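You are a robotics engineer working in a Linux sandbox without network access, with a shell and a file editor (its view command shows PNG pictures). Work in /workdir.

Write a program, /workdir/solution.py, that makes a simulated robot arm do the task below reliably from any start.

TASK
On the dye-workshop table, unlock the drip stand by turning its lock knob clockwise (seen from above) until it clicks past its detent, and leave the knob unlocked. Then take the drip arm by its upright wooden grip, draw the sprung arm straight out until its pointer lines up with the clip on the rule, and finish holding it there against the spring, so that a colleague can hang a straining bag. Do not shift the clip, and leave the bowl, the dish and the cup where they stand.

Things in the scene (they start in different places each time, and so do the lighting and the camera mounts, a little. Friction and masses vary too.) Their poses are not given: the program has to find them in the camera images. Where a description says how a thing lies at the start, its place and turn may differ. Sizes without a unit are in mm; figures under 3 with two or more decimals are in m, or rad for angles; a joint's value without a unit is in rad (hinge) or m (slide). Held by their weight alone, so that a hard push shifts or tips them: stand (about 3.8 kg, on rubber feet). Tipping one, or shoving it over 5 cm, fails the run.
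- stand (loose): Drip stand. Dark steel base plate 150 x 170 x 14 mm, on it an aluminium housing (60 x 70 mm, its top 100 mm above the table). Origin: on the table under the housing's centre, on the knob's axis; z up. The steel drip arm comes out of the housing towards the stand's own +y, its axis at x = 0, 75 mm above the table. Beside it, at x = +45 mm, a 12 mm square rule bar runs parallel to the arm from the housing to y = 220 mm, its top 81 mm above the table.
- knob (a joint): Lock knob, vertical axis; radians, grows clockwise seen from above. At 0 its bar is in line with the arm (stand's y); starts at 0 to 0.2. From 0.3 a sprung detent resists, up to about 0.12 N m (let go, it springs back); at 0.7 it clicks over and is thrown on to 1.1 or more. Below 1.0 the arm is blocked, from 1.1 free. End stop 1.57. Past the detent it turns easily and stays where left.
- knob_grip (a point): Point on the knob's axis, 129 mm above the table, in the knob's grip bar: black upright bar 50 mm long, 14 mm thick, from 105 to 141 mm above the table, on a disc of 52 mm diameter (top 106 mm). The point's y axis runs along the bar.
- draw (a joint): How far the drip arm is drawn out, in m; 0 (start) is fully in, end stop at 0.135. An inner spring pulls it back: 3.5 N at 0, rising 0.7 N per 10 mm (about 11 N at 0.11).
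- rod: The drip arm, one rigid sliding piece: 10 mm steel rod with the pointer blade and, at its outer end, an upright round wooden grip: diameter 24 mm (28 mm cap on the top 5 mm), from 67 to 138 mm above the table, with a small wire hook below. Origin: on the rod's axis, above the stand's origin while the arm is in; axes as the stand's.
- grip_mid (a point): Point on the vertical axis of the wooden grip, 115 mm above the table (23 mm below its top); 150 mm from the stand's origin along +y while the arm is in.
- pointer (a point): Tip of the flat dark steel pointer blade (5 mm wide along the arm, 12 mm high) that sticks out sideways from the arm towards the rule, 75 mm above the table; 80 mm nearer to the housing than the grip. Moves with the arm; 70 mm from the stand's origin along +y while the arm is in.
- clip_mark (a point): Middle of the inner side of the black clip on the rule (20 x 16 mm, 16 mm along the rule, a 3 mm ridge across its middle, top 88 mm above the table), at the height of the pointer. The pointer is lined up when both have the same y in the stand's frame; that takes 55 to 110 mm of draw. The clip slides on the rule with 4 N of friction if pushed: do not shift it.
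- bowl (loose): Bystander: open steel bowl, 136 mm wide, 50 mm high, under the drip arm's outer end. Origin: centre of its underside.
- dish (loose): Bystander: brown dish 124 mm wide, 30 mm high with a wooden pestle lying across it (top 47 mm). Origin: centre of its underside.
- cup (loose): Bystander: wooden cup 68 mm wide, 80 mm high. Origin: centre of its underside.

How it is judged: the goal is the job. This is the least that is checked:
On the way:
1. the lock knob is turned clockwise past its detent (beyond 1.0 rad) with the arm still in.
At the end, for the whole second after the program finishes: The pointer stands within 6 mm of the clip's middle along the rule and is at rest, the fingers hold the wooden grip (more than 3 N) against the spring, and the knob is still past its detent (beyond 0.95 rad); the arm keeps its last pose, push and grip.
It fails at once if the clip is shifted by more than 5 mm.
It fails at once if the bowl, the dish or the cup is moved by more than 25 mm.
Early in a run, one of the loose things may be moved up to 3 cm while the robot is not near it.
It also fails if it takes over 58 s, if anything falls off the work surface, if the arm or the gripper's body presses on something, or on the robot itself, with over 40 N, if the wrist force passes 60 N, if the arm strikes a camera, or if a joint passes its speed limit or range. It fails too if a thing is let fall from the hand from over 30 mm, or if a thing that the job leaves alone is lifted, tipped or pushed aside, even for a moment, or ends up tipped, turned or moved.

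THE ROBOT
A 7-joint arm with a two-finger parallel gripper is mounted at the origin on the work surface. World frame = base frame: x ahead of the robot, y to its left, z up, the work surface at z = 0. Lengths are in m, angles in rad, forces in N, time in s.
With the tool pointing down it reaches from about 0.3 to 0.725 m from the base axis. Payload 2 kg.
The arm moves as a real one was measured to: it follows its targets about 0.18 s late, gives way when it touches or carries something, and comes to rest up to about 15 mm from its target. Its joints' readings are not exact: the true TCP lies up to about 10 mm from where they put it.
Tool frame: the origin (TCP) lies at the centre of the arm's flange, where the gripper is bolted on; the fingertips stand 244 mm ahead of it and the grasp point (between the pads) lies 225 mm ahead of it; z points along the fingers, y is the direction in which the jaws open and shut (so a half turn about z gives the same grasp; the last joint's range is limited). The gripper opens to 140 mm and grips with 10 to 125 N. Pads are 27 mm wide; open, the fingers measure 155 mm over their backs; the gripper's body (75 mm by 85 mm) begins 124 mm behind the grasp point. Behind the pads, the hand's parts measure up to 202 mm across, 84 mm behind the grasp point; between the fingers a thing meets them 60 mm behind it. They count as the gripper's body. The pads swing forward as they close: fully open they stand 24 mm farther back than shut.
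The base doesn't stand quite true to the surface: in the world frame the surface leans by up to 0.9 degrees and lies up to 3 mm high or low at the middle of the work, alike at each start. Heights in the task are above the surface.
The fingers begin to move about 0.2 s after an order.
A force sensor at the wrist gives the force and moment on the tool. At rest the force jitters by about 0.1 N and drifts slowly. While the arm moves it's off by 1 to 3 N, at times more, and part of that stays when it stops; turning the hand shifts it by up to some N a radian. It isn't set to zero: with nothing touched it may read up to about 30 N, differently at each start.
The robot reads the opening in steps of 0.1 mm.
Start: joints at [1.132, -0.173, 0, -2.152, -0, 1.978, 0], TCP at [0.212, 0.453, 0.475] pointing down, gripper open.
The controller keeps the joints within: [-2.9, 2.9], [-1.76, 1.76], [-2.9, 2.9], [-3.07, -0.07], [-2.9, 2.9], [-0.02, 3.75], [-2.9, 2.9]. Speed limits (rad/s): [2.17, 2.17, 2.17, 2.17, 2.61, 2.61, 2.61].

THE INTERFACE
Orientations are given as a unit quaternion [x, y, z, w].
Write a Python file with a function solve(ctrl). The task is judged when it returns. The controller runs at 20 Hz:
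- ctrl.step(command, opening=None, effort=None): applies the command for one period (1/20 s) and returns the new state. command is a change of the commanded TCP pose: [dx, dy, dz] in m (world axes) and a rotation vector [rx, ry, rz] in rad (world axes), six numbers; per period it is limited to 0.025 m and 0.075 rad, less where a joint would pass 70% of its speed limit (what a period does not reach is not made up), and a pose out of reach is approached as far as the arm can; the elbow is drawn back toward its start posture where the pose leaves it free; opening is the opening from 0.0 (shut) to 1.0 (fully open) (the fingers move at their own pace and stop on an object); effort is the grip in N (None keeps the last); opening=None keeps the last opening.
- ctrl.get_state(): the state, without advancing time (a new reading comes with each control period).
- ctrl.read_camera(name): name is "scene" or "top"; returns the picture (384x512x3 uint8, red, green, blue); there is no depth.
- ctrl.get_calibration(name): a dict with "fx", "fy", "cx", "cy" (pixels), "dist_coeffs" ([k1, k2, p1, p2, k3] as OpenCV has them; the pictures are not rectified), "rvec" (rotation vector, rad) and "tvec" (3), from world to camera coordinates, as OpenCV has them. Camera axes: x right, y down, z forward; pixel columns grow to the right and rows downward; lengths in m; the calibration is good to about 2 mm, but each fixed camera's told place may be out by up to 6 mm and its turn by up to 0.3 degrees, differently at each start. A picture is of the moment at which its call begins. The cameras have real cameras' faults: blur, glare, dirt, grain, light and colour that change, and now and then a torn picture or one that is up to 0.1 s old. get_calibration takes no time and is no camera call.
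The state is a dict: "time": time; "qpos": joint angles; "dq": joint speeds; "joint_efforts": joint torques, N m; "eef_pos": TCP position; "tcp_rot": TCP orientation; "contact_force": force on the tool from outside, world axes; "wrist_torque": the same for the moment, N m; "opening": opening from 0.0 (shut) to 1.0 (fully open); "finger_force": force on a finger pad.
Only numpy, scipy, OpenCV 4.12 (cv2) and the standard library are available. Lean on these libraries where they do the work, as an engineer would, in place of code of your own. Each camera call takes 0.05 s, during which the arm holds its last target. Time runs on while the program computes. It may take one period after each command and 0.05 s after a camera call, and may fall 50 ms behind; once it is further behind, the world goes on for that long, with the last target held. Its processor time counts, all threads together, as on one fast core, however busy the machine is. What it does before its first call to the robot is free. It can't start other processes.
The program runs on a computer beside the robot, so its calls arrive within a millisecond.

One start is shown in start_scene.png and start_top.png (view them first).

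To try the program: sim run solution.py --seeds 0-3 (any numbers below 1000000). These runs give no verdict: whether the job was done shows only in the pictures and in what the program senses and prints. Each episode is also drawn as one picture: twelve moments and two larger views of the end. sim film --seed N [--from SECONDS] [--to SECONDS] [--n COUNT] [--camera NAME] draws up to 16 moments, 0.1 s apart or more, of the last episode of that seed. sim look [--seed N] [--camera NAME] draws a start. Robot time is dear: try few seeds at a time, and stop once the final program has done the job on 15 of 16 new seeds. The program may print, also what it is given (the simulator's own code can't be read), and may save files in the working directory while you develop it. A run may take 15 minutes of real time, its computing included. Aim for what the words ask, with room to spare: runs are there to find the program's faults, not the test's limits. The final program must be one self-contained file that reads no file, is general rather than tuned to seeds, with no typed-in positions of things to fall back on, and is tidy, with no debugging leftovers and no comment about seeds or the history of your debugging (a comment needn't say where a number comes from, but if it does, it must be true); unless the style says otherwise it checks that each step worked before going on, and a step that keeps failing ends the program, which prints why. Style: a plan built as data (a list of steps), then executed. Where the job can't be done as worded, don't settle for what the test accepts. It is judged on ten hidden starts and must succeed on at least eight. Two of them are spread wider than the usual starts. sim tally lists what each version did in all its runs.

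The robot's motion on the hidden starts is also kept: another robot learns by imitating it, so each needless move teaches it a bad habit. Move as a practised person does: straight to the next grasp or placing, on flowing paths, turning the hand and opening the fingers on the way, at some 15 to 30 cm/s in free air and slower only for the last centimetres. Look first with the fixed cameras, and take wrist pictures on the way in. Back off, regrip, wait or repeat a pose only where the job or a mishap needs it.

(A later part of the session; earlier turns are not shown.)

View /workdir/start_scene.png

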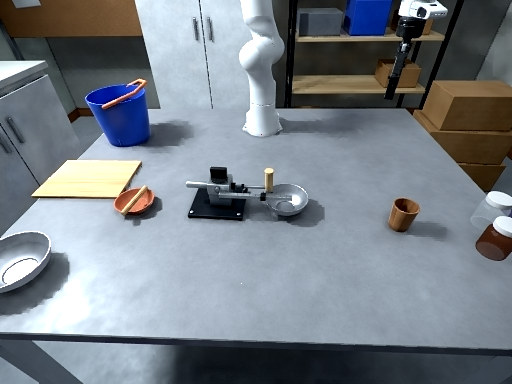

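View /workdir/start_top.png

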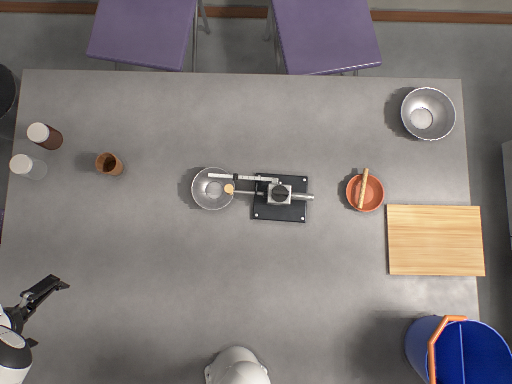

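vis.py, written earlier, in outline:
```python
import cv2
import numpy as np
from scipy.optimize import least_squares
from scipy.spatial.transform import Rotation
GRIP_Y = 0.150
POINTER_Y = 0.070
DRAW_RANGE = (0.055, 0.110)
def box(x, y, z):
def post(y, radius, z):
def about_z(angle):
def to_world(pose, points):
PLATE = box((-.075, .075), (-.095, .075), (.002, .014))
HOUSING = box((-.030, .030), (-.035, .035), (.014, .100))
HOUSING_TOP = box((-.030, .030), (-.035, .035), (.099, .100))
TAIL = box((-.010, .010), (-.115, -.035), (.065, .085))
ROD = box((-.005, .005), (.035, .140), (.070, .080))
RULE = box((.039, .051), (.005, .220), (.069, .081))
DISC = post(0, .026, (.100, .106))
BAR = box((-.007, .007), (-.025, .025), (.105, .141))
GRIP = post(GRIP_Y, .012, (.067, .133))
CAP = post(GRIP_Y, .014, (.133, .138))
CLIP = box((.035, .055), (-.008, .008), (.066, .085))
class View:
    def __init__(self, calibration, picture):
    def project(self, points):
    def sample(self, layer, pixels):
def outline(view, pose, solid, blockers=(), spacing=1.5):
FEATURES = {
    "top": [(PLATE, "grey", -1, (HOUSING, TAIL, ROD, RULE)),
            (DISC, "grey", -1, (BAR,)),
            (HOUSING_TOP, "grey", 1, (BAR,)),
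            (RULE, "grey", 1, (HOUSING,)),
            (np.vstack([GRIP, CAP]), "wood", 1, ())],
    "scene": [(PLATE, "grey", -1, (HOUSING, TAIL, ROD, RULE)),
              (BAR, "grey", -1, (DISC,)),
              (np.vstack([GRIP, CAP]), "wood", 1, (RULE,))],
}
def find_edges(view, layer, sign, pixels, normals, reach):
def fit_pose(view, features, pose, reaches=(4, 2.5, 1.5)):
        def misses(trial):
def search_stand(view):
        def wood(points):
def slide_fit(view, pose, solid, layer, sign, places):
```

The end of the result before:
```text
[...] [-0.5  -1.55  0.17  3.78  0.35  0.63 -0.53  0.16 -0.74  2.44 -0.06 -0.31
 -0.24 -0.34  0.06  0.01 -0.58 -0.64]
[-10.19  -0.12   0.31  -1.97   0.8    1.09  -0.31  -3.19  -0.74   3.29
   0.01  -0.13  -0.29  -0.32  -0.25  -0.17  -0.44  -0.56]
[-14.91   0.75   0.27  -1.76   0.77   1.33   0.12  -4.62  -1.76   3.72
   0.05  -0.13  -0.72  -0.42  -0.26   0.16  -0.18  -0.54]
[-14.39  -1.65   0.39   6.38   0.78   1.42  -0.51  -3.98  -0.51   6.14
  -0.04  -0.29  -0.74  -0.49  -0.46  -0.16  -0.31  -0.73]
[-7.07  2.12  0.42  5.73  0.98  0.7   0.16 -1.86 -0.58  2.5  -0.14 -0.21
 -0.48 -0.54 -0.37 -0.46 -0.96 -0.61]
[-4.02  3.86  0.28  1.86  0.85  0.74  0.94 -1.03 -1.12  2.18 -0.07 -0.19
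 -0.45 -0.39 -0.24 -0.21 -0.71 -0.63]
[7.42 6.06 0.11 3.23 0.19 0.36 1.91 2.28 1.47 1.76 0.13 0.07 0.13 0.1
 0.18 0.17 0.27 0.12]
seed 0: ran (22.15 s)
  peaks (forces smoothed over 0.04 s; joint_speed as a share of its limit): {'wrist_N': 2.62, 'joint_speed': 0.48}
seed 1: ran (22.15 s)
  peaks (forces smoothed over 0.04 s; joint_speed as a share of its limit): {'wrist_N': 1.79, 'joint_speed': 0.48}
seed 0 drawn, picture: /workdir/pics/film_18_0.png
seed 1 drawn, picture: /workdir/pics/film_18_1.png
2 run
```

```bash
cd /workdir; python3 -c "import matplotlib" ; cat > t4.py <<'E'
import pickle,glob
from vis import *
np.set_printoptions(precision=1,suppress=True,linewidth=200)
for f in sorted(glob.glob('data/probe*'))[:1]:
    p,L,I,cal=pickle.load(open(f,'rb'))
    f0=L[0][1]['contact_force'];t0=L[0][1]['wrist_torque']
    for i,(c,s) in enumerate(L):
        R=Rotation.from_quat(s['tcp_rot']).as_matrix();g=s['eef_pos']+R[:,2]*.225
        if i%3==0: print('%.2f'%s['time'],c[:3]*1000,'e',(s['eef_pos']-c[:3])*1000,'g',(g-c[:3]+[0,0,.225])*1000,'yaw %.3f'%(np.arctan2(R[1,0],R[0,0])-c[3]),'F',s['contact_force']-f0,(s['wrist_torque']-t0)*10,'%.1f'%(s['opening']*140),s['finger_force'])
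for f in sorted(glob.glob('data/probe*')):
    p,L,I,cal=pickle.load(open(f,'rb'));s=p
    for t,a,b in I:
        r,q=fit_pose(View(cal['top'],b),FEATURES['top'],p);s,qs=fit_pose(View(cal['scene'],a),FEATURES['scene'],s)
        print('%.2f'%t,(r-p)*1000,round(q,2),(s-p)*1000,round(qs,2))
cv2.imwrite('z.png',np.vstack([np.hstack(I[i][1:]) for i in(6,8,10,16,20,-1)])[...,::-1])
E
python3 t4.py
```

View /workdir/z.png

```text
0.10 [212.7 452.3 475.8] e [-0.2  0.4  0.1] g [-0.1  0.7  0.1] yaw -0.000 F [0. 0. 0.] [0. 0. 0.] 140.0 0.0
0.25 [216.1 446.7 475.2] e [-3.6  5.9  0.7] g [-3.4  6.3  0.7] yaw -0.008 F [-0.4  0.2 -0.4] [0.  0.3 0. ] 140.0 0.0
0.50 [223.3 435.  473.8] e [-5.7 15.2  2.1] g [-5.8 15.6  2.1] yaw -0.032 F [-0.3  0.6  0.2] [ 0.1  0.2 -0.1] 80.2 0.0
0.65 [233.7 418.  471.8] e [-9.9 28.   2.6] g [-10.7  28.    2.6] yaw -0.048 F [-0.6  1.2 -0.5] [ 1.   0.5 -0.1] 56.0 0.0
0.90 [247.1 396.2 469.2] e [-7.5 31.6  1.8] g [-10.1  30.6   1.9] yaw -0.057 F [-0.4  1.   0. ] [ 0.7  0.1 -0.1] 56.0 0.0
1.15 [262.8 370.5 466.1] e [-3.9 28.   2.3] g [-7.2 25.7  2.4] yaw -0.056 F [ 0.  -1.2 -1.3] [-1.3 -1.5  0.1] 56.0 0.0
1.30 [280.6 341.4 462.6] e [-12.1  40.6   4.7] g [-15.8  38.    4.8] yaw -0.072 F [-1.1  1.   1.2] [1.1 0.4 0. ] 56.0 0.0
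1.55 [300.  309.8 458.9] e [-7.  33.9  4.2] g [-11.2  30.9   4.3] yaw -0.071 F [0.3 0.4 0. ] [-0.2 -0.8  0. ] 56.0 0.0
1.70 [320.5 276.4 454.9] e [-15.4  46.9   5.8] g [-19.2  43.6   5.9] yaw -0.082 F [-1.6  0.8 -0.4] [1.3 0.5 0.1] 56.0 0.0
1.95 [341.7 241.7 450.7] e [-10.8  39.2   5.1] g [-15.   36.5   5.1] yaw -0.081 F [ 0.5  1.4 -0.4] [ 0.6 -0.1  0.1] 56.0 0.0
2.20 [363.3 206.6 446.5] e [-4.7 28.7  3.7] g [-8.6 25.9  3.8] yaw -0.069 F [ 2.1 -0.7 -1.3] [-2.3 -2.4  0.3] 56.0 0.0
2.35 [384.6 171.7 442.4] e [-13.9  42.    5.5] g [-18.   39.7   5.5] yaw -0.085 F [-0.5  1.7  0.4] [1.1 0.2 0.2] 56.0 0.0
2.60 [405.4 137.8 438.3] e [-9.5 29.3  5.4] g [-13.1  28.4   5.5] yaw -0.077 F [ 0.   0.3 -0.1] [-1.  -0.9  0.3] 56.0 0.0
2.75 [425.2 105.4 434.5] e [-19.   39.5   8.1] g [-21.8  39.7   8.1] yaw -0.082 F [-0.3  1.1  1.4] [ 0.8 -0.2  0.3] 56.0 0.0
3.00 [443.6  75.5 430.9] e [-20.   27.7   5.4] g [-22.2  30.7   5.5] yaw -0.074 F [-0.9  0.5 -0.1] [-0.3 -0.3  0.5] 56.0 0.0
3.25 [460.1  48.6 427.7] e [-17.7  17.7   2.2] g [-18.5  20.5   2.2] yaw -0.055 F [ 1.5 -0.3 -1.1] [-2.6 -1.6  0.6] 56.0 0.0
3.40 [474.3  25.4 424.9] e [-22.6  25.3   2.8] g [-23.   26.7   2.8] yaw -0.060 F [0.1 0.6 0.1] [ 0.2 -0.2  0.6] 56.0 0.0
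3.65 [485.8   6.7 422.7] e [-16.7  15.2   1.9] g [-16.5  13.    2. ] yaw -0.045 F [ 0.3  0.1 -1.1] [-1.  -0.7  0.6] 56.0 0.0
3.80 [494.1  -6.9 421.1] e [-17.6  18.    2.1] g [-17.6  15.5   2.2] yaw -0.042 F [ 0.7  0.9 -0.1] [ 0.1 -0.5  0.7] 56.0 0.0
4.05 [498.8 -14.6 420.2] e [-11.5   8.9   0.8] g [-12.    6.2   0.8] yaw -0.032 F [ 0.2  1.1 -0.1] [-0.2 -0.6  0.8] 56.0 0.0
4.30 [499.7 -16.1 420. ] e [-6.7  1.5 -0.2] g [-7.5 -1.  -0.2] yaw -0.022 F [ 0.3  0.5 -0.1] [-0.7 -0.8  0.8] 56.0 0.0
4.45 [499.7 -16.1 420. ] e [-5.6  1.  -0.4] g [-6.6 -1.8 -0.4] yaw -0.020 F [-0.1  0.4 -0.2] [-0.4 -0.7  0.8] 56.0 0.0
4.70 [499.7 -16.1 420. ] e [-5.5  2.  -0.2] g [-6.4 -0.9 -0.1] yaw -0.018 F [-0.1  0.5 -0.2] [-0.2 -0.6  0.7] 56.0 0.0
4.85 [499.7 -16.1 420. ] e [-5.5  1.9 -0. ] g [-6.5 -1.   0. ] yaw -0.018 F [ 0.3  0.7 -0.1] [-0.2 -0.6  0.8] 56.0 0.0
5.10 [499.7 -16.1 420. ] e [-5.6  1.8  0. ] g [-6.5 -1.3  0.1] yaw -0.018 F [ 0.1  0.8 -0.3] [-0.2 -0.7  0.7] 56.0 0.0
5.35 [499.7 -16.1 420. ] e [-5.6  1.9  0.1] g [-6.6 -1.3  0.1] yaw -0.018 F [ 0.2  0.6 -0.1] [-0.1 -0.8  0.8] 56.0 0.0
5.50 [499.7 -16.1 420. ] e [-5.6  1.8  0. ] g [-6.7 -1.4  0.1] yaw -0.018 F [0.2 0.5 0.1] [-0.2 -0.7  0.8] 56.0 0.0
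5.75 [499.7 -16.1 420. ] e [-5.6  1.8  0.1] g [-6.7 -1.5  0.1] yaw -0.018 F [0.2 0.8 0. ] [-0.1 -0.6  0.7] 56.0 0.0
5.90 [499.7 -16.1 420. ] e [-5.6  1.8  0.1] g [-6.7 -1.5  0.1] yaw -0.018 F [0.1 0.6 0.1] [-0.1 -0.7  0.8] 56.0 0.0
6.15 [499.7 -16.1 420. ] e [-5.6  1.8  0.1] g [-6.8 -1.6  0.1] yaw -0.018 F [0.  0.6 0. ] [-0.1 -0.7  0.7] 56.0 0.0
6.40 [499.7 -16.1 420. ] e [-5.6  1.8  0.1] g [-6.8 -1.6  0.1] yaw -0.018 F [-0.1  0.6  0.2] [-0.1 -0.7  0.8] 56.0 0.0
6.55 [499.7 -16.1 420. ] e [-5.6  1.8  0.1] g [-6.9 -1.7  0.1] yaw -0.018 F [0.1 0.7 0. ] [-0.2 -0.7  0.8] 56.0 0.0
6.70 [499.7 -16.1 420. ] e [-5.7  1.8  0.1] g [-6.9 -1.7  0.2] yaw -0.018 F [ 0.1  0.6 -0. ] [-0.1 -0.7  0.8] 21.2 0.0
6.85 [499.7 -16.1 420. ] e [-5.7  1.8  0.1] g [-6.9 -1.7  0.2] yaw -0.018 F [0.1 0.7 0.1] [-0.1 -0.6  0.8] 14.0 0.0
7.00 [499.7 -16.1 420. ] e [-5.7  1.8  0.1] g [-6.9 -1.8  0.2] yaw -0.018 F [0.1 0.7 0. ] [-0.2 -0.7  0.7] 14.0 0.0
7.15 [499.7 -16.1 420. ] e [-5.7  1.8  0.1] g [-6.9 -1.8  0.2] yaw -0.018 F [0.2 0.6 0.2] [-0.1 -0.6  0.7] 14.0 0.0
7.30 [499.7 -16.1 420. ] e [-5.7  1.8  0.1] g [-6.9 -1.9  0.2] yaw -0.018 F [ 0.   0.5 -0.2] [-0.1 -0.6  0.7] 14.0 0.0
7.45 [499.7 -16.1 420. ] e [-5.7  1.8  0.1] g [-7.  -1.9  0.2] yaw -0.002 F [0.2 0.6 0.1] [-0.1 -0.6  0.8] 14.0 0.0
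7.60 [499.7 -16.1 420. ] e [-5.7  1.3  0.1] g [-7.  -1.9  0.1] yaw 0.073 F [ 0.1  0.9 -0.1] [ 0.1 -0.6  1. ] 14.0 0.0
7.75 [499.7 -16.1 420. ] e [-5.7 -0.5 -0. ] g [-7.1 -2.8 -0. ] yaw 0.154 F [-0.1 -0.3  0.6] [-0.3 -0.6  0.8] 14.0 0.0
7.90 [499.7 -16.1 420. ] e [-5.7 -1.3  0. ] g [-7.  -3.4  0. ] yaw 0.211 F [-0.2  0.4  0.1] [-0.4 -0.4  0.6] 14.0 0.0
8.05 [499.7 -16.1 420. ] e [-5.7 -1.2  0.1] g [-7.  -3.2  0.1] yaw 0.247 F [-0.7  1.2 -0.7] [-0.2 -0.1  0.4] 14.0 0.0
8.20 [499.7 -16.1 420. ] e [-5.6 -1.   0.1] g [-6.8 -3.1  0.2] yaw 0.263 F [-0.   1.3 -0.7] [-0.2  0.1  0.1] 14.0 0.0
8.35 [499.7 -16.1 420. ] e [-5.6 -0.9  0.2] g [-6.7 -3.2  0.2] yaw 0.258 F [-0.9  0.2 -0.1] [-0.1  0.3 -0.1] 14.0 0.0
8.50 [499.7 -16.1 420. ] e [-5.6 -0.9  0.2] g [-6.6 -3.3  0.2] yaw 0.234 F [-0.1  0.1 -0.4] [ 0.   0.6 -0.3] 14.0 0.0
8.65 [499.7 -16.1 420. ] e [-5.5 -0.9  0.3] g [-6.6 -3.5  0.3] yaw 0.189 F [-0.8  0.1 -0.2] [ 0.2  0.8 -0.5] 14.0 0.0
8.80 [499.7 -16.1 420. ] e [-5.5 -0.8  0.3] g [-6.5 -3.5  0.3] yaw 0.124 F [-0.6 -0.3 -0.3] [ 0.4  0.9 -0.6] 14.0 0.0
8.95 [499.7 -16.1 420. ] e [-5.5 -0.6  0.3] g [-6.5 -3.6  0.3] yaw 0.056 F [-0.9  0.  -0.4] [ 0.4  1.  -0.6] 14.0 0.0
9.10 [499.7 -16.1 420. ] e [-5.5 -0.5  0.3] g [-6.5 -3.6  0.3] yaw 0.031 F [-0.8 -0.2 -0.1] [ 0.5  1.  -0.6] 23.9 0.0
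9.35 [499.7 -16.1 420. ] e [-5.5 -0.6  0.3] g [-6.5 -3.7  0.3] yaw 0.022 F [-0.8 -0.1 -0.1] [ 0.5  1.  -0.4] 56.0 0.0
9.60 [499.7 -16.1 420. ] e [-5.5 -0.6  0.3] g [-6.5 -3.7  0.3] yaw 0.021 F [-0.6  0.   0.1] [ 0.5  1.  -0.5] 56.0 0.0
9.75 [499.7 -16.1 420. ] e [-5.5 -0.6  0.3] g [-6.6 -3.7  0.3] yaw 0.020 F [-0.7 -0.   0.2] [ 0.5  1.  -0.4] 56.0 0.0
10.00 [499.7 -16.1 420. ] e [-5.5 -0.6  0.3] g [-6.5 -3.7  0.3] yaw 0.020 F [-0.8  0.  -0.1] [ 0.5  1.  -0.4] 56.0 0.0
10.15 [499.7 -16.1 420. ] e [-5.5 -0.6  0.3] g [-6.5 -3.7  0.3] yaw 0.020 F [-0.8  0.1 -0. ] [ 0.5  1.  -0.4] 56.0 0.0
10.40 [500.1 -16.1 420. ] e [-5.9 -0.5  0.3] g [-6.9 -3.7  0.3] yaw 0.020 F [-0.7  0.2  0. ] [ 0.5  1.  -0.4] 56.0 0.0
10.55 [501.  -16.1 420. ] e [-6.6 -0.5  0.3] g [-7.6 -3.7  0.3] yaw 0.019 F [-0.6  0.  -0.1] [ 0.5  1.1 -0.4] 56.0 0.0
10.70 [502.3 -16.1 420. ] e [-7.4 -0.5  0.3] g [-8.3 -3.7  0.3] yaw 0.019 F [-0.8 -0.1  0.1] [ 0.6  1.1 -0.5] 56.0 0.0
10.85 [503.9 -16.1 420. ] e [-7.9 -0.5  0.4] g [-8.8 -3.7  0.4] yaw 0.019 F [-0.9  0.3  0.1] [ 0.5  1.  -0.4] 56.0 0.0
11.00 [505.7 -16.1 420. ] e [-8.2 -0.4  0.4] g [-9.  -3.7  0.4] yaw 0.019 F [-0.8 -0.3 -0.1] [ 0.6  1.1 -0.4] 56.0 0.0
11.15 [507.5 -16.1 420. ] e [-8.3 -0.4  0.3] g [-9.  -3.7  0.3] yaw 0.019 F [-0.7 -0.1 -0.5] [ 0.5  1.1 -0.5] 56.0 0.0
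11.30 [509.1 -16.1 420. ] e [-8.1 -0.4  0.3] g [-8.7 -3.7  0.3] yaw 0.018 F [-1.  -0.  -0.2] [ 0.5  1.1 -0.5] 56.0 0.0
11.45 [510.5 -16.1 420. ] e [-7.7 -0.4  0.2] g [-8.3 -3.7  0.2] yaw 0.018 F [-0.6 -0.3 -0.1] [ 0.6  1.  -0.4] 56.0 0.0
11.60 [511.4 -16.1 420. ] e [-7.1 -0.4  0.1] g [-7.6 -3.7  0.2] yaw 0.018 F [-0.9  0.1 -0.1] [ 0.5  1.  -0.5] 56.0 0.0
11.75 [511.7 -16.1 420. ] e [-6.3 -0.4  0.1] g [-6.7 -3.8  0.1] yaw 0.018 F [-0.7  0.  -0.2] [ 0.5  1.1 -0.4] 56.0 0.0
11.90 [511.7 -16.1 420. ] e [-5.7 -0.4  0. ] g [-6.1 -3.8  0. ] yaw 0.018 F [-0.9 -0.  -0. ] [ 0.5  1.1 -0.5] 56.0 0.0
12.05 [511.7 -16.1 420. ] e [-5.5 -0.4  0. ] g [-5.9 -3.8  0. ] yaw 0.018 F [-0.9 -0.3 -0.1] [ 0.5  1.2 -0.5] 56.0 0.0
12.20 [511.7 -16.1 420. ] e [-5.5 -0.4  0. ] g [-5.8 -3.8  0.1] yaw 0.018 F [-0.8 -0.1 -0.4] [ 0.5  1.1 -0.5] 56.0 0.0
12.35 [511.6 -16.1 420. ] e [-5.3 -0.4  0.1] g [-5.7 -3.8  0.1] yaw 0.017 F [-0.7 -0.4 -0. ] [ 0.5  1.1 -0.4] 56.0 0.0
12.50 [510.8 -16.1 420. ] e [-4.6 -0.4  0.1] g [-5.  -3.8  0.1] yaw 0.017 F [-0.7 -0.1 -0.2] [ 0.5  1.1 -0.4] 56.0 0.0
12.65 [509.6 -16.1 420. ] e [-3.3 -0.4  0.1] g [-3.7 -3.8  0.1] yaw 0.017 F [-0.8 -0.1  0.2] [ 0.6  1.2 -0.5] 56.0 0.0
12.80 [508.1 -16.1 420. ] e [-1.8 -0.4  0.1] g [-2.2 -3.9  0.1] yaw 0.017 F [-0.7 -0.1  0.1] [ 0.6  1.2 -0.4] 56.0 0.0
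12.95 [506.3 -16.1 420. ] e [-0.  -0.4  0.1] g [-0.4 -3.9  0.1] yaw 0.017 F [-1.  -0.   0.3] [ 0.5  1.1 -0.5] 56.0 0.0
13.10 [504.5 -16.1 420. ] e [ 1.7 -0.5  0.1] g [ 1.3 -4.   0.1] yaw 0.017 F [-0.7 -0.3  0.1] [ 0.6  1.1 -0.5] 56.0 0.0
13.25 [502.8 -16.1 420. ] e [ 3.4 -0.6  0.1] g [ 3.  -4.1  0.1] yaw 0.017 F [-0.8 -0.1  0.1] [ 0.6  1.1 -0.5] 56.0 0.0
13.40 [501.4 -16.1 420. ] e [ 4.9 -0.6  0.1] g [ 4.5 -4.1  0.1] yaw 0.017 F [-0.8 -0.2  0.2] [ 0.5  1.1 -0.5] 56.0 0.0
13.55 [500.3 -16.1 420. ] e [ 6.  -0.6  0.1] g [ 5.6 -4.2  0.1] yaw 0.017 F [-0.7 -0.1 -0. ] [ 0.6  1.1 -0.4] 56.0 0.0
13.70 [499.8 -16.1 420. ] e [ 6.5 -0.7  0.1] g [ 6.1 -4.2  0.1] yaw 0.016 F [-0.8 -0.1 -0.1] [ 0.5  1.1 -0.5] 56.0 0.0
13.85 [499.7 -16.1 420. ] e [ 6.5 -0.7  0.1] g [ 6.1 -4.2  0.1] yaw 0.016 F [-0.8 -0.1 -0.1] [ 0.6  1.  -0.4] 56.0 0.0
14.00 [499.7 -16.1 420. ] e [ 6.5 -0.7  0.1] g [ 6.1 -4.2  0.1] yaw 0.016 F [-0.6 -0.   0. ] [ 0.6  1.  -0.5] 56.0 0.0
14.15 [499.7 -16.1 420. ] e [ 6.5 -0.7  0.1] g [ 6.1 -4.2  0.1] yaw 0.016 F [-0.7 -0.1 -0.1] [ 0.6  1.1 -0.4] 56.0 0.0
14.30 [499.7 -16.  420. ] e [ 6.5 -0.7  0.1] g [ 6.1 -4.3  0.1] yaw 0.016 F [-0.7 -0.1  0.1] [ 0.6  1.1 -0.4] 56.0 0.0
14.45 [499.7 -15.5 420. ] e [ 6.5 -1.2  0.1] g [ 6.1 -4.8  0.1] yaw 0.016 F [-1.1 -0.1  0. ] [ 0.5  1.  -0.4] 56.0 0.0
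14.60 [499.7 -14.4 420. ] e [ 6.5 -1.9  0.1] g [ 6.2 -5.4  0.1] yaw 0.017 F [-0.7  0.  -0.1] [ 0.5  1.1 -0.4] 56.0 0.0
14.75 [499.7 -13.  420. ] e [ 6.6 -2.4  0.1] g [ 6.2 -5.9  0.1] yaw 0.018 F [-0.5 -0.3 -0.2] [ 0.5  1.2 -0.5] 56.0 0.0
14.90 [499.7 -11.3 420. ] e [ 6.6 -2.9  0.1] g [ 6.2 -6.3  0.1] yaw 0.020 F [-0.8  0.  -0.1] [ 0.5  1.1 -0.5] 56.0 0.0
15.05 [499.7  -9.5 420. ] e [ 6.7 -3.2  0.1] g [ 6.3 -6.6  0.1] yaw 0.020 F [-1.   0.  -0.1] [ 0.5  1.1 -0.5] 56.0 0.0
15.20 [499.7  -7.7 420. ] e [ 6.7 -3.3  0.1] g [ 6.3 -6.7  0.1] yaw 0.020 F [-0.7 -0.4 -0.3] [ 0.6  1.1 -0.5] 56.0 0.0
15.35 [499.7  -6.2 420. ] e [ 6.7 -3.3  0.1] g [ 6.4 -6.7  0.1] yaw 0.020 F [-0.5 -0.2 -0. ] [ 0.5  1.1 -0.5] 56.0 0.0
15.50 [499.7  -5.  420. ] e [ 6.7 -3.2  0.1] g [ 6.4 -6.5  0.1] yaw 0.020 F [-0.5 -0.3 -0.2] [ 0.6  1.1 -0.5] 56.0 0.0
15.65 [499.7  -4.2 420. ] e [ 6.8 -2.8  0.1] g [ 6.4 -6.2  0.1] yaw 0.019 F [-0.9 -0.2 -0.3] [ 0.5  1.1 -0.5] 56.0 0.0
15.80 [499.7  -4.1 420. ] e [ 6.8 -2.3  0.1] g [ 6.4 -5.7  0.1] yaw 0.019 F [-0.7 -0.1 -0.4] [ 0.6  1.1 -0.4] 56.0 0.0
15.95 [499.7  -4.1 420. ] e [ 6.8 -2.1  0.1] g [ 6.5 -5.6  0.1] yaw 0.019 F [-1.  -0.2 -0.2] [ 0.5  1.2 -0.5] 56.0 0.0
16.10 [499.7  -4.1 420. ] e [ 6.8 -2.1  0.1] g [ 6.4 -5.6  0.1] yaw 0.019 F [-0.8 -0.1 -0.1] [ 0.5  1.2 -0.5] 56.0 0.0
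16.25 [499.7  -4.1 420. ] e [ 6.8 -2.2  0.1] g [ 6.4 -5.6  0.1] yaw 0.019 F [-1.  -0.2 -0.2] [ 0.5  1.2 -0.4] 56.0 0.0
16.40 [499.7  -4.4 420. ] e [ 6.8 -1.8  0.1] g [ 6.4 -5.2  0.1] yaw 0.019 F [-0.8 -0.3 -0.3] [ 0.6  1.2 -0.5] 56.0 0.0
16.55 [499.7  -5.3 420. ] e [ 6.8 -0.9  0.1] g [ 6.5 -4.3  0.1] yaw 0.019 F [-1.3  0.1 -0.3] [ 0.5  1.1 -0.5] 56.0 0.0
16.70 [499.7  -6.7 420. ] e [6.8 0.4 0.1] g [ 6.5 -3.   0.1] yaw 0.019 F [-1.3 -0.1 -0.2] [ 0.4  1.1 -0.5] 56.0 0.0
16.85 [499.7  -8.3 420. ] e [6.8 2.1 0.1] g [ 6.5 -1.4  0.1] yaw 0.019 F [-1.1 -0.  -0.2] [ 0.6  1.1 -0.4] 56.0 0.0
17.00 [499.7 -10.1 420. ] e [6.8 3.1 0.1] g [ 6.4 -0.3  0.1] yaw 0.017 F [-0.9 -0.   0.1] [ 0.6  1.2 -0.4] 56.0 0.0
17.15 [499.7 -11.9 420. ] e [6.7 3.5 0.1] g [6.4 0.1 0.1] yaw 0.015 F [-0.5  0.3 -0.2] [ 0.5  1.1 -0.4] 56.0 0.0
17.30 [499.7 -13.5 420. ] e [6.7 3.6 0.1] g [6.4 0.2 0.1] yaw 0.012 F [-0.9 -0.  -0.2] [ 0.5  1.1 -0.5] 56.0 0.0
17.45 [499.7 -14.8 420. ] e [6.7 3.6 0.1] g [6.3 0.2 0.1] yaw 0.009 F [-0.8  0.2  0.2] [ 0.5  1.2 -0.5] 56.0 0.0
17.60 [499.7 -15.8 420. ] e [6.7 3.4 0.1] g [6.3 0.  0.1] yaw 0.007 F [-0.7 -0.   0. ] [ 0.5  1.1 -0.5] 56.0 0.0
17.75 [499.7 -16.1 420. ] e [6.6 2.9 0.1] g [ 6.3 -0.5  0.1] yaw 0.005 F [-0.6  0.   0. ] [ 0.5  1.1 -0.3] 56.0 0.0
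17.90 [499.7 -16.1 420. ] e [6.6 2.5 0.1] g [ 6.3 -0.9  0.1] yaw 0.004 F [-0.6  0.3 -0.2] [ 0.5  1.  -0.4] 56.0 0.0
18.05 [499.7 -16.1 420. ] e [6.6 2.5 0.1] g [ 6.3 -0.9  0.1] yaw 0.004 F [-0.8  0.2  0.1] [ 0.5  1.1 -0.4] 56.0 0.0
18.20 [499.7 -16.1 420. ] e [6.6 2.5 0.1] g [ 6.2 -0.9  0.1] yaw 0.004 F [-0.7  0.2  0. ] [ 0.5  1.1 -0.4] 56.0 0.0
18.35 [499.7 -14.1 420. ] e [6.6 0.5 0.1] g [ 6.3 -2.9  0.1] yaw 0.004 F [-0.6  0.1  0.1] [ 0.6  1.2 -0.4] 56.0 0.0
18.50 [499.7  -4.9 420. ] e [ 6.6 -8.7  0.1] g [  6.3 -12.1   0.1] yaw 0.004 F [-0.9 -0.2  0.2] [ 0.2  1.1 -0.5] 56.0 0.0
18.65 [499.7   9.8 420. ] e [  6.7 -19.6   0.1] g [  6.4 -23.    0.1] yaw 0.010 F [-0.7 -0.8 -0.2] [-0.5  1.1 -0.5] 56.0 0.0
18.80 [499.7  27.7 420. ] e [  6.8 -24.8   0.1] g [  6.5 -27.9   0.1] yaw 0.016 F [-0.5 -0.6  0.2] [-0.2  1.  -0.5] 56.0 0.0
18.95 [499.7  46.3 420. ] e [  6.3 -24.5   0.1] g [  6.2 -27.6   0.1] yaw 0.019 F [-0.3 -0.2 -0.5] [ 0.4  1.  -0.5] 56.0 0.0
19.10 [499.7  63.4 420. ] e [  5.1 -21.7  -0. ] g [  5.  -24.8   0. ] yaw 0.021 F [-0.8  0.4 -0.4] [ 0.7  1.  -0.4] 56.0 0.0
19.25 [499.7  76.5 420. ] e [  3.4 -17.3  -0. ] g [  3.4 -20.6  -0. ] yaw 0.022 F [ 0.  -0.1  0.4] [ 0.9  1.1 -0.4] 56.0 0.0
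19.40 [499.7  83.4 420. ] e [  1.6 -10.7  -0.1] g [  1.7 -14.1  -0.1] yaw 0.021 F [-0.4 -0.4 -0.2] [ 1.1  1.1 -0.5] 56.0 0.0
19.55 [499.7  83.9 420. ] e [ 0.5 -3.8 -0.1] g [ 0.6 -7.3 -0.1] yaw 0.021 F [-0.8  0.4 -0.3] [ 1.2  1.1 -0.4] 56.0 0.0
19.70 [499.7  83.9 420. ] e [ 0.2 -2.4 -0.1] g [ 0.4 -5.9 -0.1] yaw 0.019 F [-0.9 -0.3  0. ] [ 0.6  1.1 -0.5] 56.0 0.0
19.95 [499.7  83.9 420. ] e [ 0.2 -2.4 -0.1] g [ 0.4 -5.9 -0.1] yaw 0.018 F [-0.9 -0.2 -0.1] [ 0.4  1.  -0.5] 56.0 0.0
20.20 [499.7  83.9 420. ] e [ 0.2 -2.1 -0.1] g [ 0.4 -5.7 -0.1] yaw 0.018 F [-0.9  0.   0.2] [ 0.6  1.  -0.5] 56.0 0.0
20.35 [499.7  83.9 420. ] e [ 0.2 -1.9 -0.1] g [ 0.3 -5.4 -0.1] yaw 0.018 F [-0.7 -0.2 -0.2] [ 0.7  1.1 -0.5] 56.0 0.0
20.60 [499.7  83.9 420. ] e [ 0.1 -1.9 -0.1] g [ 0.3 -5.3 -0.1] yaw 0.018 F [-1.   0.  -0.2] [ 0.6  1.  -0.5] 56.0 0.0
20.75 [499.7  83.9 420. ] e [ 0.1 -1.9 -0.1] g [ 0.3 -5.2 -0.1] yaw 0.018 F [-0.8 -0.4 -0.2] [ 0.6  1.1 -0.5] 56.0 0.0
0.30 [0.1 0.  0.5] 0.89 [12.7 -8.  19.8] 0.7
0.65 [ 0.  -0.   0.1] 0.85 [12.6 -8.1 18.2] 0.66
1.00 [ 0.1 -0.  -0.3] 0.86 [12.6 -8.2 23.2] 0.69
1.35 [ 0.1 -0.  -0.1] 0.87 [12.8 -8.3 23.9] 0.67
1.70 [0.1 0.  0.3] 0.86 [12.8 -8.2 24.2] 0.71
2.05 [ 0.2 -0.   0.7] 0.87 [12.8 -8.1 21. ] 0.69
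2.40 [ 0.1 -0.1  0.6] 0.86 [12.8 -8.2 23.2] 0.71
2.75 [ 0.2 -0.   0.8] 0.82 [13.  -8.8 27.3] 0.69
3.10 [ 0.2  0.1 -0.8] 0.67 [12.6 -8.6 32.4] 0.75
3.45 [-0.  -0.2  4.4] 0.49 [12.5 -8.4 28. ] 0.73
3.80 [-0.1 -0.  -0.1] 0.36 [12.4 -8.6 32.9] 0.75
4.15 [ 0.6 -2.9  0.6] 0.32 [12.5 -8.5 25.9] 0.69
4.50 [ 1.1 -1.7  4.2] 0.3 [12.5 -8.4 24.9] 0.69
4.85 [ 1.  -1.5  3.2] 0.3 [12.6 -8.6 25.3] 0.71
5.20 [ 0.8 -1.1  1.5] 0.29 [12.6 -8.8 29.2] 0.7
5.55 [ 0.6 -0.3 -0.4] 0.28 [12.3 -8.4 29.3] 0.71
5.90 [ 0.4  0.1 -2.7] 0.28 [12.4 -8.4 27. ] 0.72
6.25 [ 0.6 -0.2 -4.1] 0.26 [12.5 -8.5 25.7] 0.71
9.10 [0.4 0.1 1.8] 0.24 [12.2 -8.4 29.4] 0.69
9.45 [ 0.6  0.5 -4.4] 0.24 [12.5 -9.  32. ] 0.72
9.80 [ 0.4  0.5 -4.3] 0.24 [12.6 -8.6 25.2] 0.73
10.15 [ 0.4  0.6 -3.2] 0.25 [12.5 -8.5 25.1] 0.73
19.70 [ 0.2 -0.  -0.2] 0.55 [12.3 -8.7 33.2] 0.71
20.05 [0.1 0.  0.9] 0.55 [12.5 -8.4 22.7] 0.66
20.40 [ 0.2 -0.1  0.5] 0.56 [12.5 -8.7 22.6] 0.71
20.75 [ 0.1 -0.1  1. ] 0.55 [12.4 -8.6 23.9] 0.7
0.30 [-0.   0.   0.1] 0.85 [-7.5 -2.7 12.7] 0.7
0.65 [-0.  0.  0.] 0.85 [-8.1 -2.6 16.3] 0.69
1.00 [-0.1  0.1 -0.2] 0.86 [-8.1 -2.6 15.8] 0.69
1.35 [-0.1  0.2 -0.9] 0.85 [-7.6 -1.5 -0.3] 0.8
1.70 [-0.2  0.4 -2.5] 0.81 [-7.7 -1.5 -1.4] 0.79
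2.05 [-0.1  0.3 -1.4] 0.85 [-7.5 -1.8  1.7] 0.78
2.40 [-0.   0.2 -1. ] 0.84 [-7.4 -1.7  2.3] 0.82
2.75 [-0.1  0.2 -0.3] 0.84 [-8.1 -2.7 21.5] 0.69
3.10 [-0.   0.7  1.6] 0.56 [-8.  -2.3 16.7] 0.7
3.45 [ 2.7 -1.6 17.4] 0.29 [-7.4 -2.   1.1] 0.79
3.80 [ 0.5 -1.2  7.8] 0.19 [-7.6 -1.7  0.3] 0.8
4.15 [-1.  -0.8 -1.3] 0.29 [-7.3 -1.3  1.1] 0.76
4.50 [-0.6 -0.9  0.2] 0.28 [-7.4 -1.6 -0.6] 0.8
4.85 [-0.5  0.2 -3. ] 0.32 [-7.8 -1.7  1.1] 0.74
5.20 [-0.5 -0.4 -0.1] 0.34 [-7.4 -1.1  7.9] 0.75
5.55 [-0.6 -1.3  2.6] 0.32 [-7.6 -1.5 -1.8] 0.76
5.90 [-1.2 -2.7  2.6] 0.29 [-7.6 -1.2 -3.8] 0.76
6.25 [-1.7 -4.3  0.8] 0.28 [-7.2 -2.   1.5] 0.77
9.10 [0.1 0.  0.8] 0.32 [-7.5 -1.6 -1.5] 0.76
9.45 [0.3 0.4 1.2] 0.33 [-7.4 -1.6 -1.2] 0.8
9.80 [0.3 0.7 0.8] 0.33 [-7.1 -1.4 -2.2] 0.83
10.15 [0.3 0.6 0.5] 0.34 [-7.7 -1.5  2.8] 0.76
19.70 [ 0.6 -0.3 -7.7] 0.24 [-7.7 -1.6 -0.5] 0.8
20.05 [ 0.8  0.7 -4. ] 0.25 [-7.3 -1.7 -1. ] 0.83
20.40 [ 0.7  0.4 -4.5] 0.24 [-7.5 -1.8  2.1] 0.8
20.75 [ 0.6  0.5 -5.1] 0.24 [-7.8 -2.4  4.4] 0.71
Traceback (most recent call last):
  File "<string>", line 1, in <module>
    import matplotlib
ModuleNotFoundError: No module named 'matplotlib'
```

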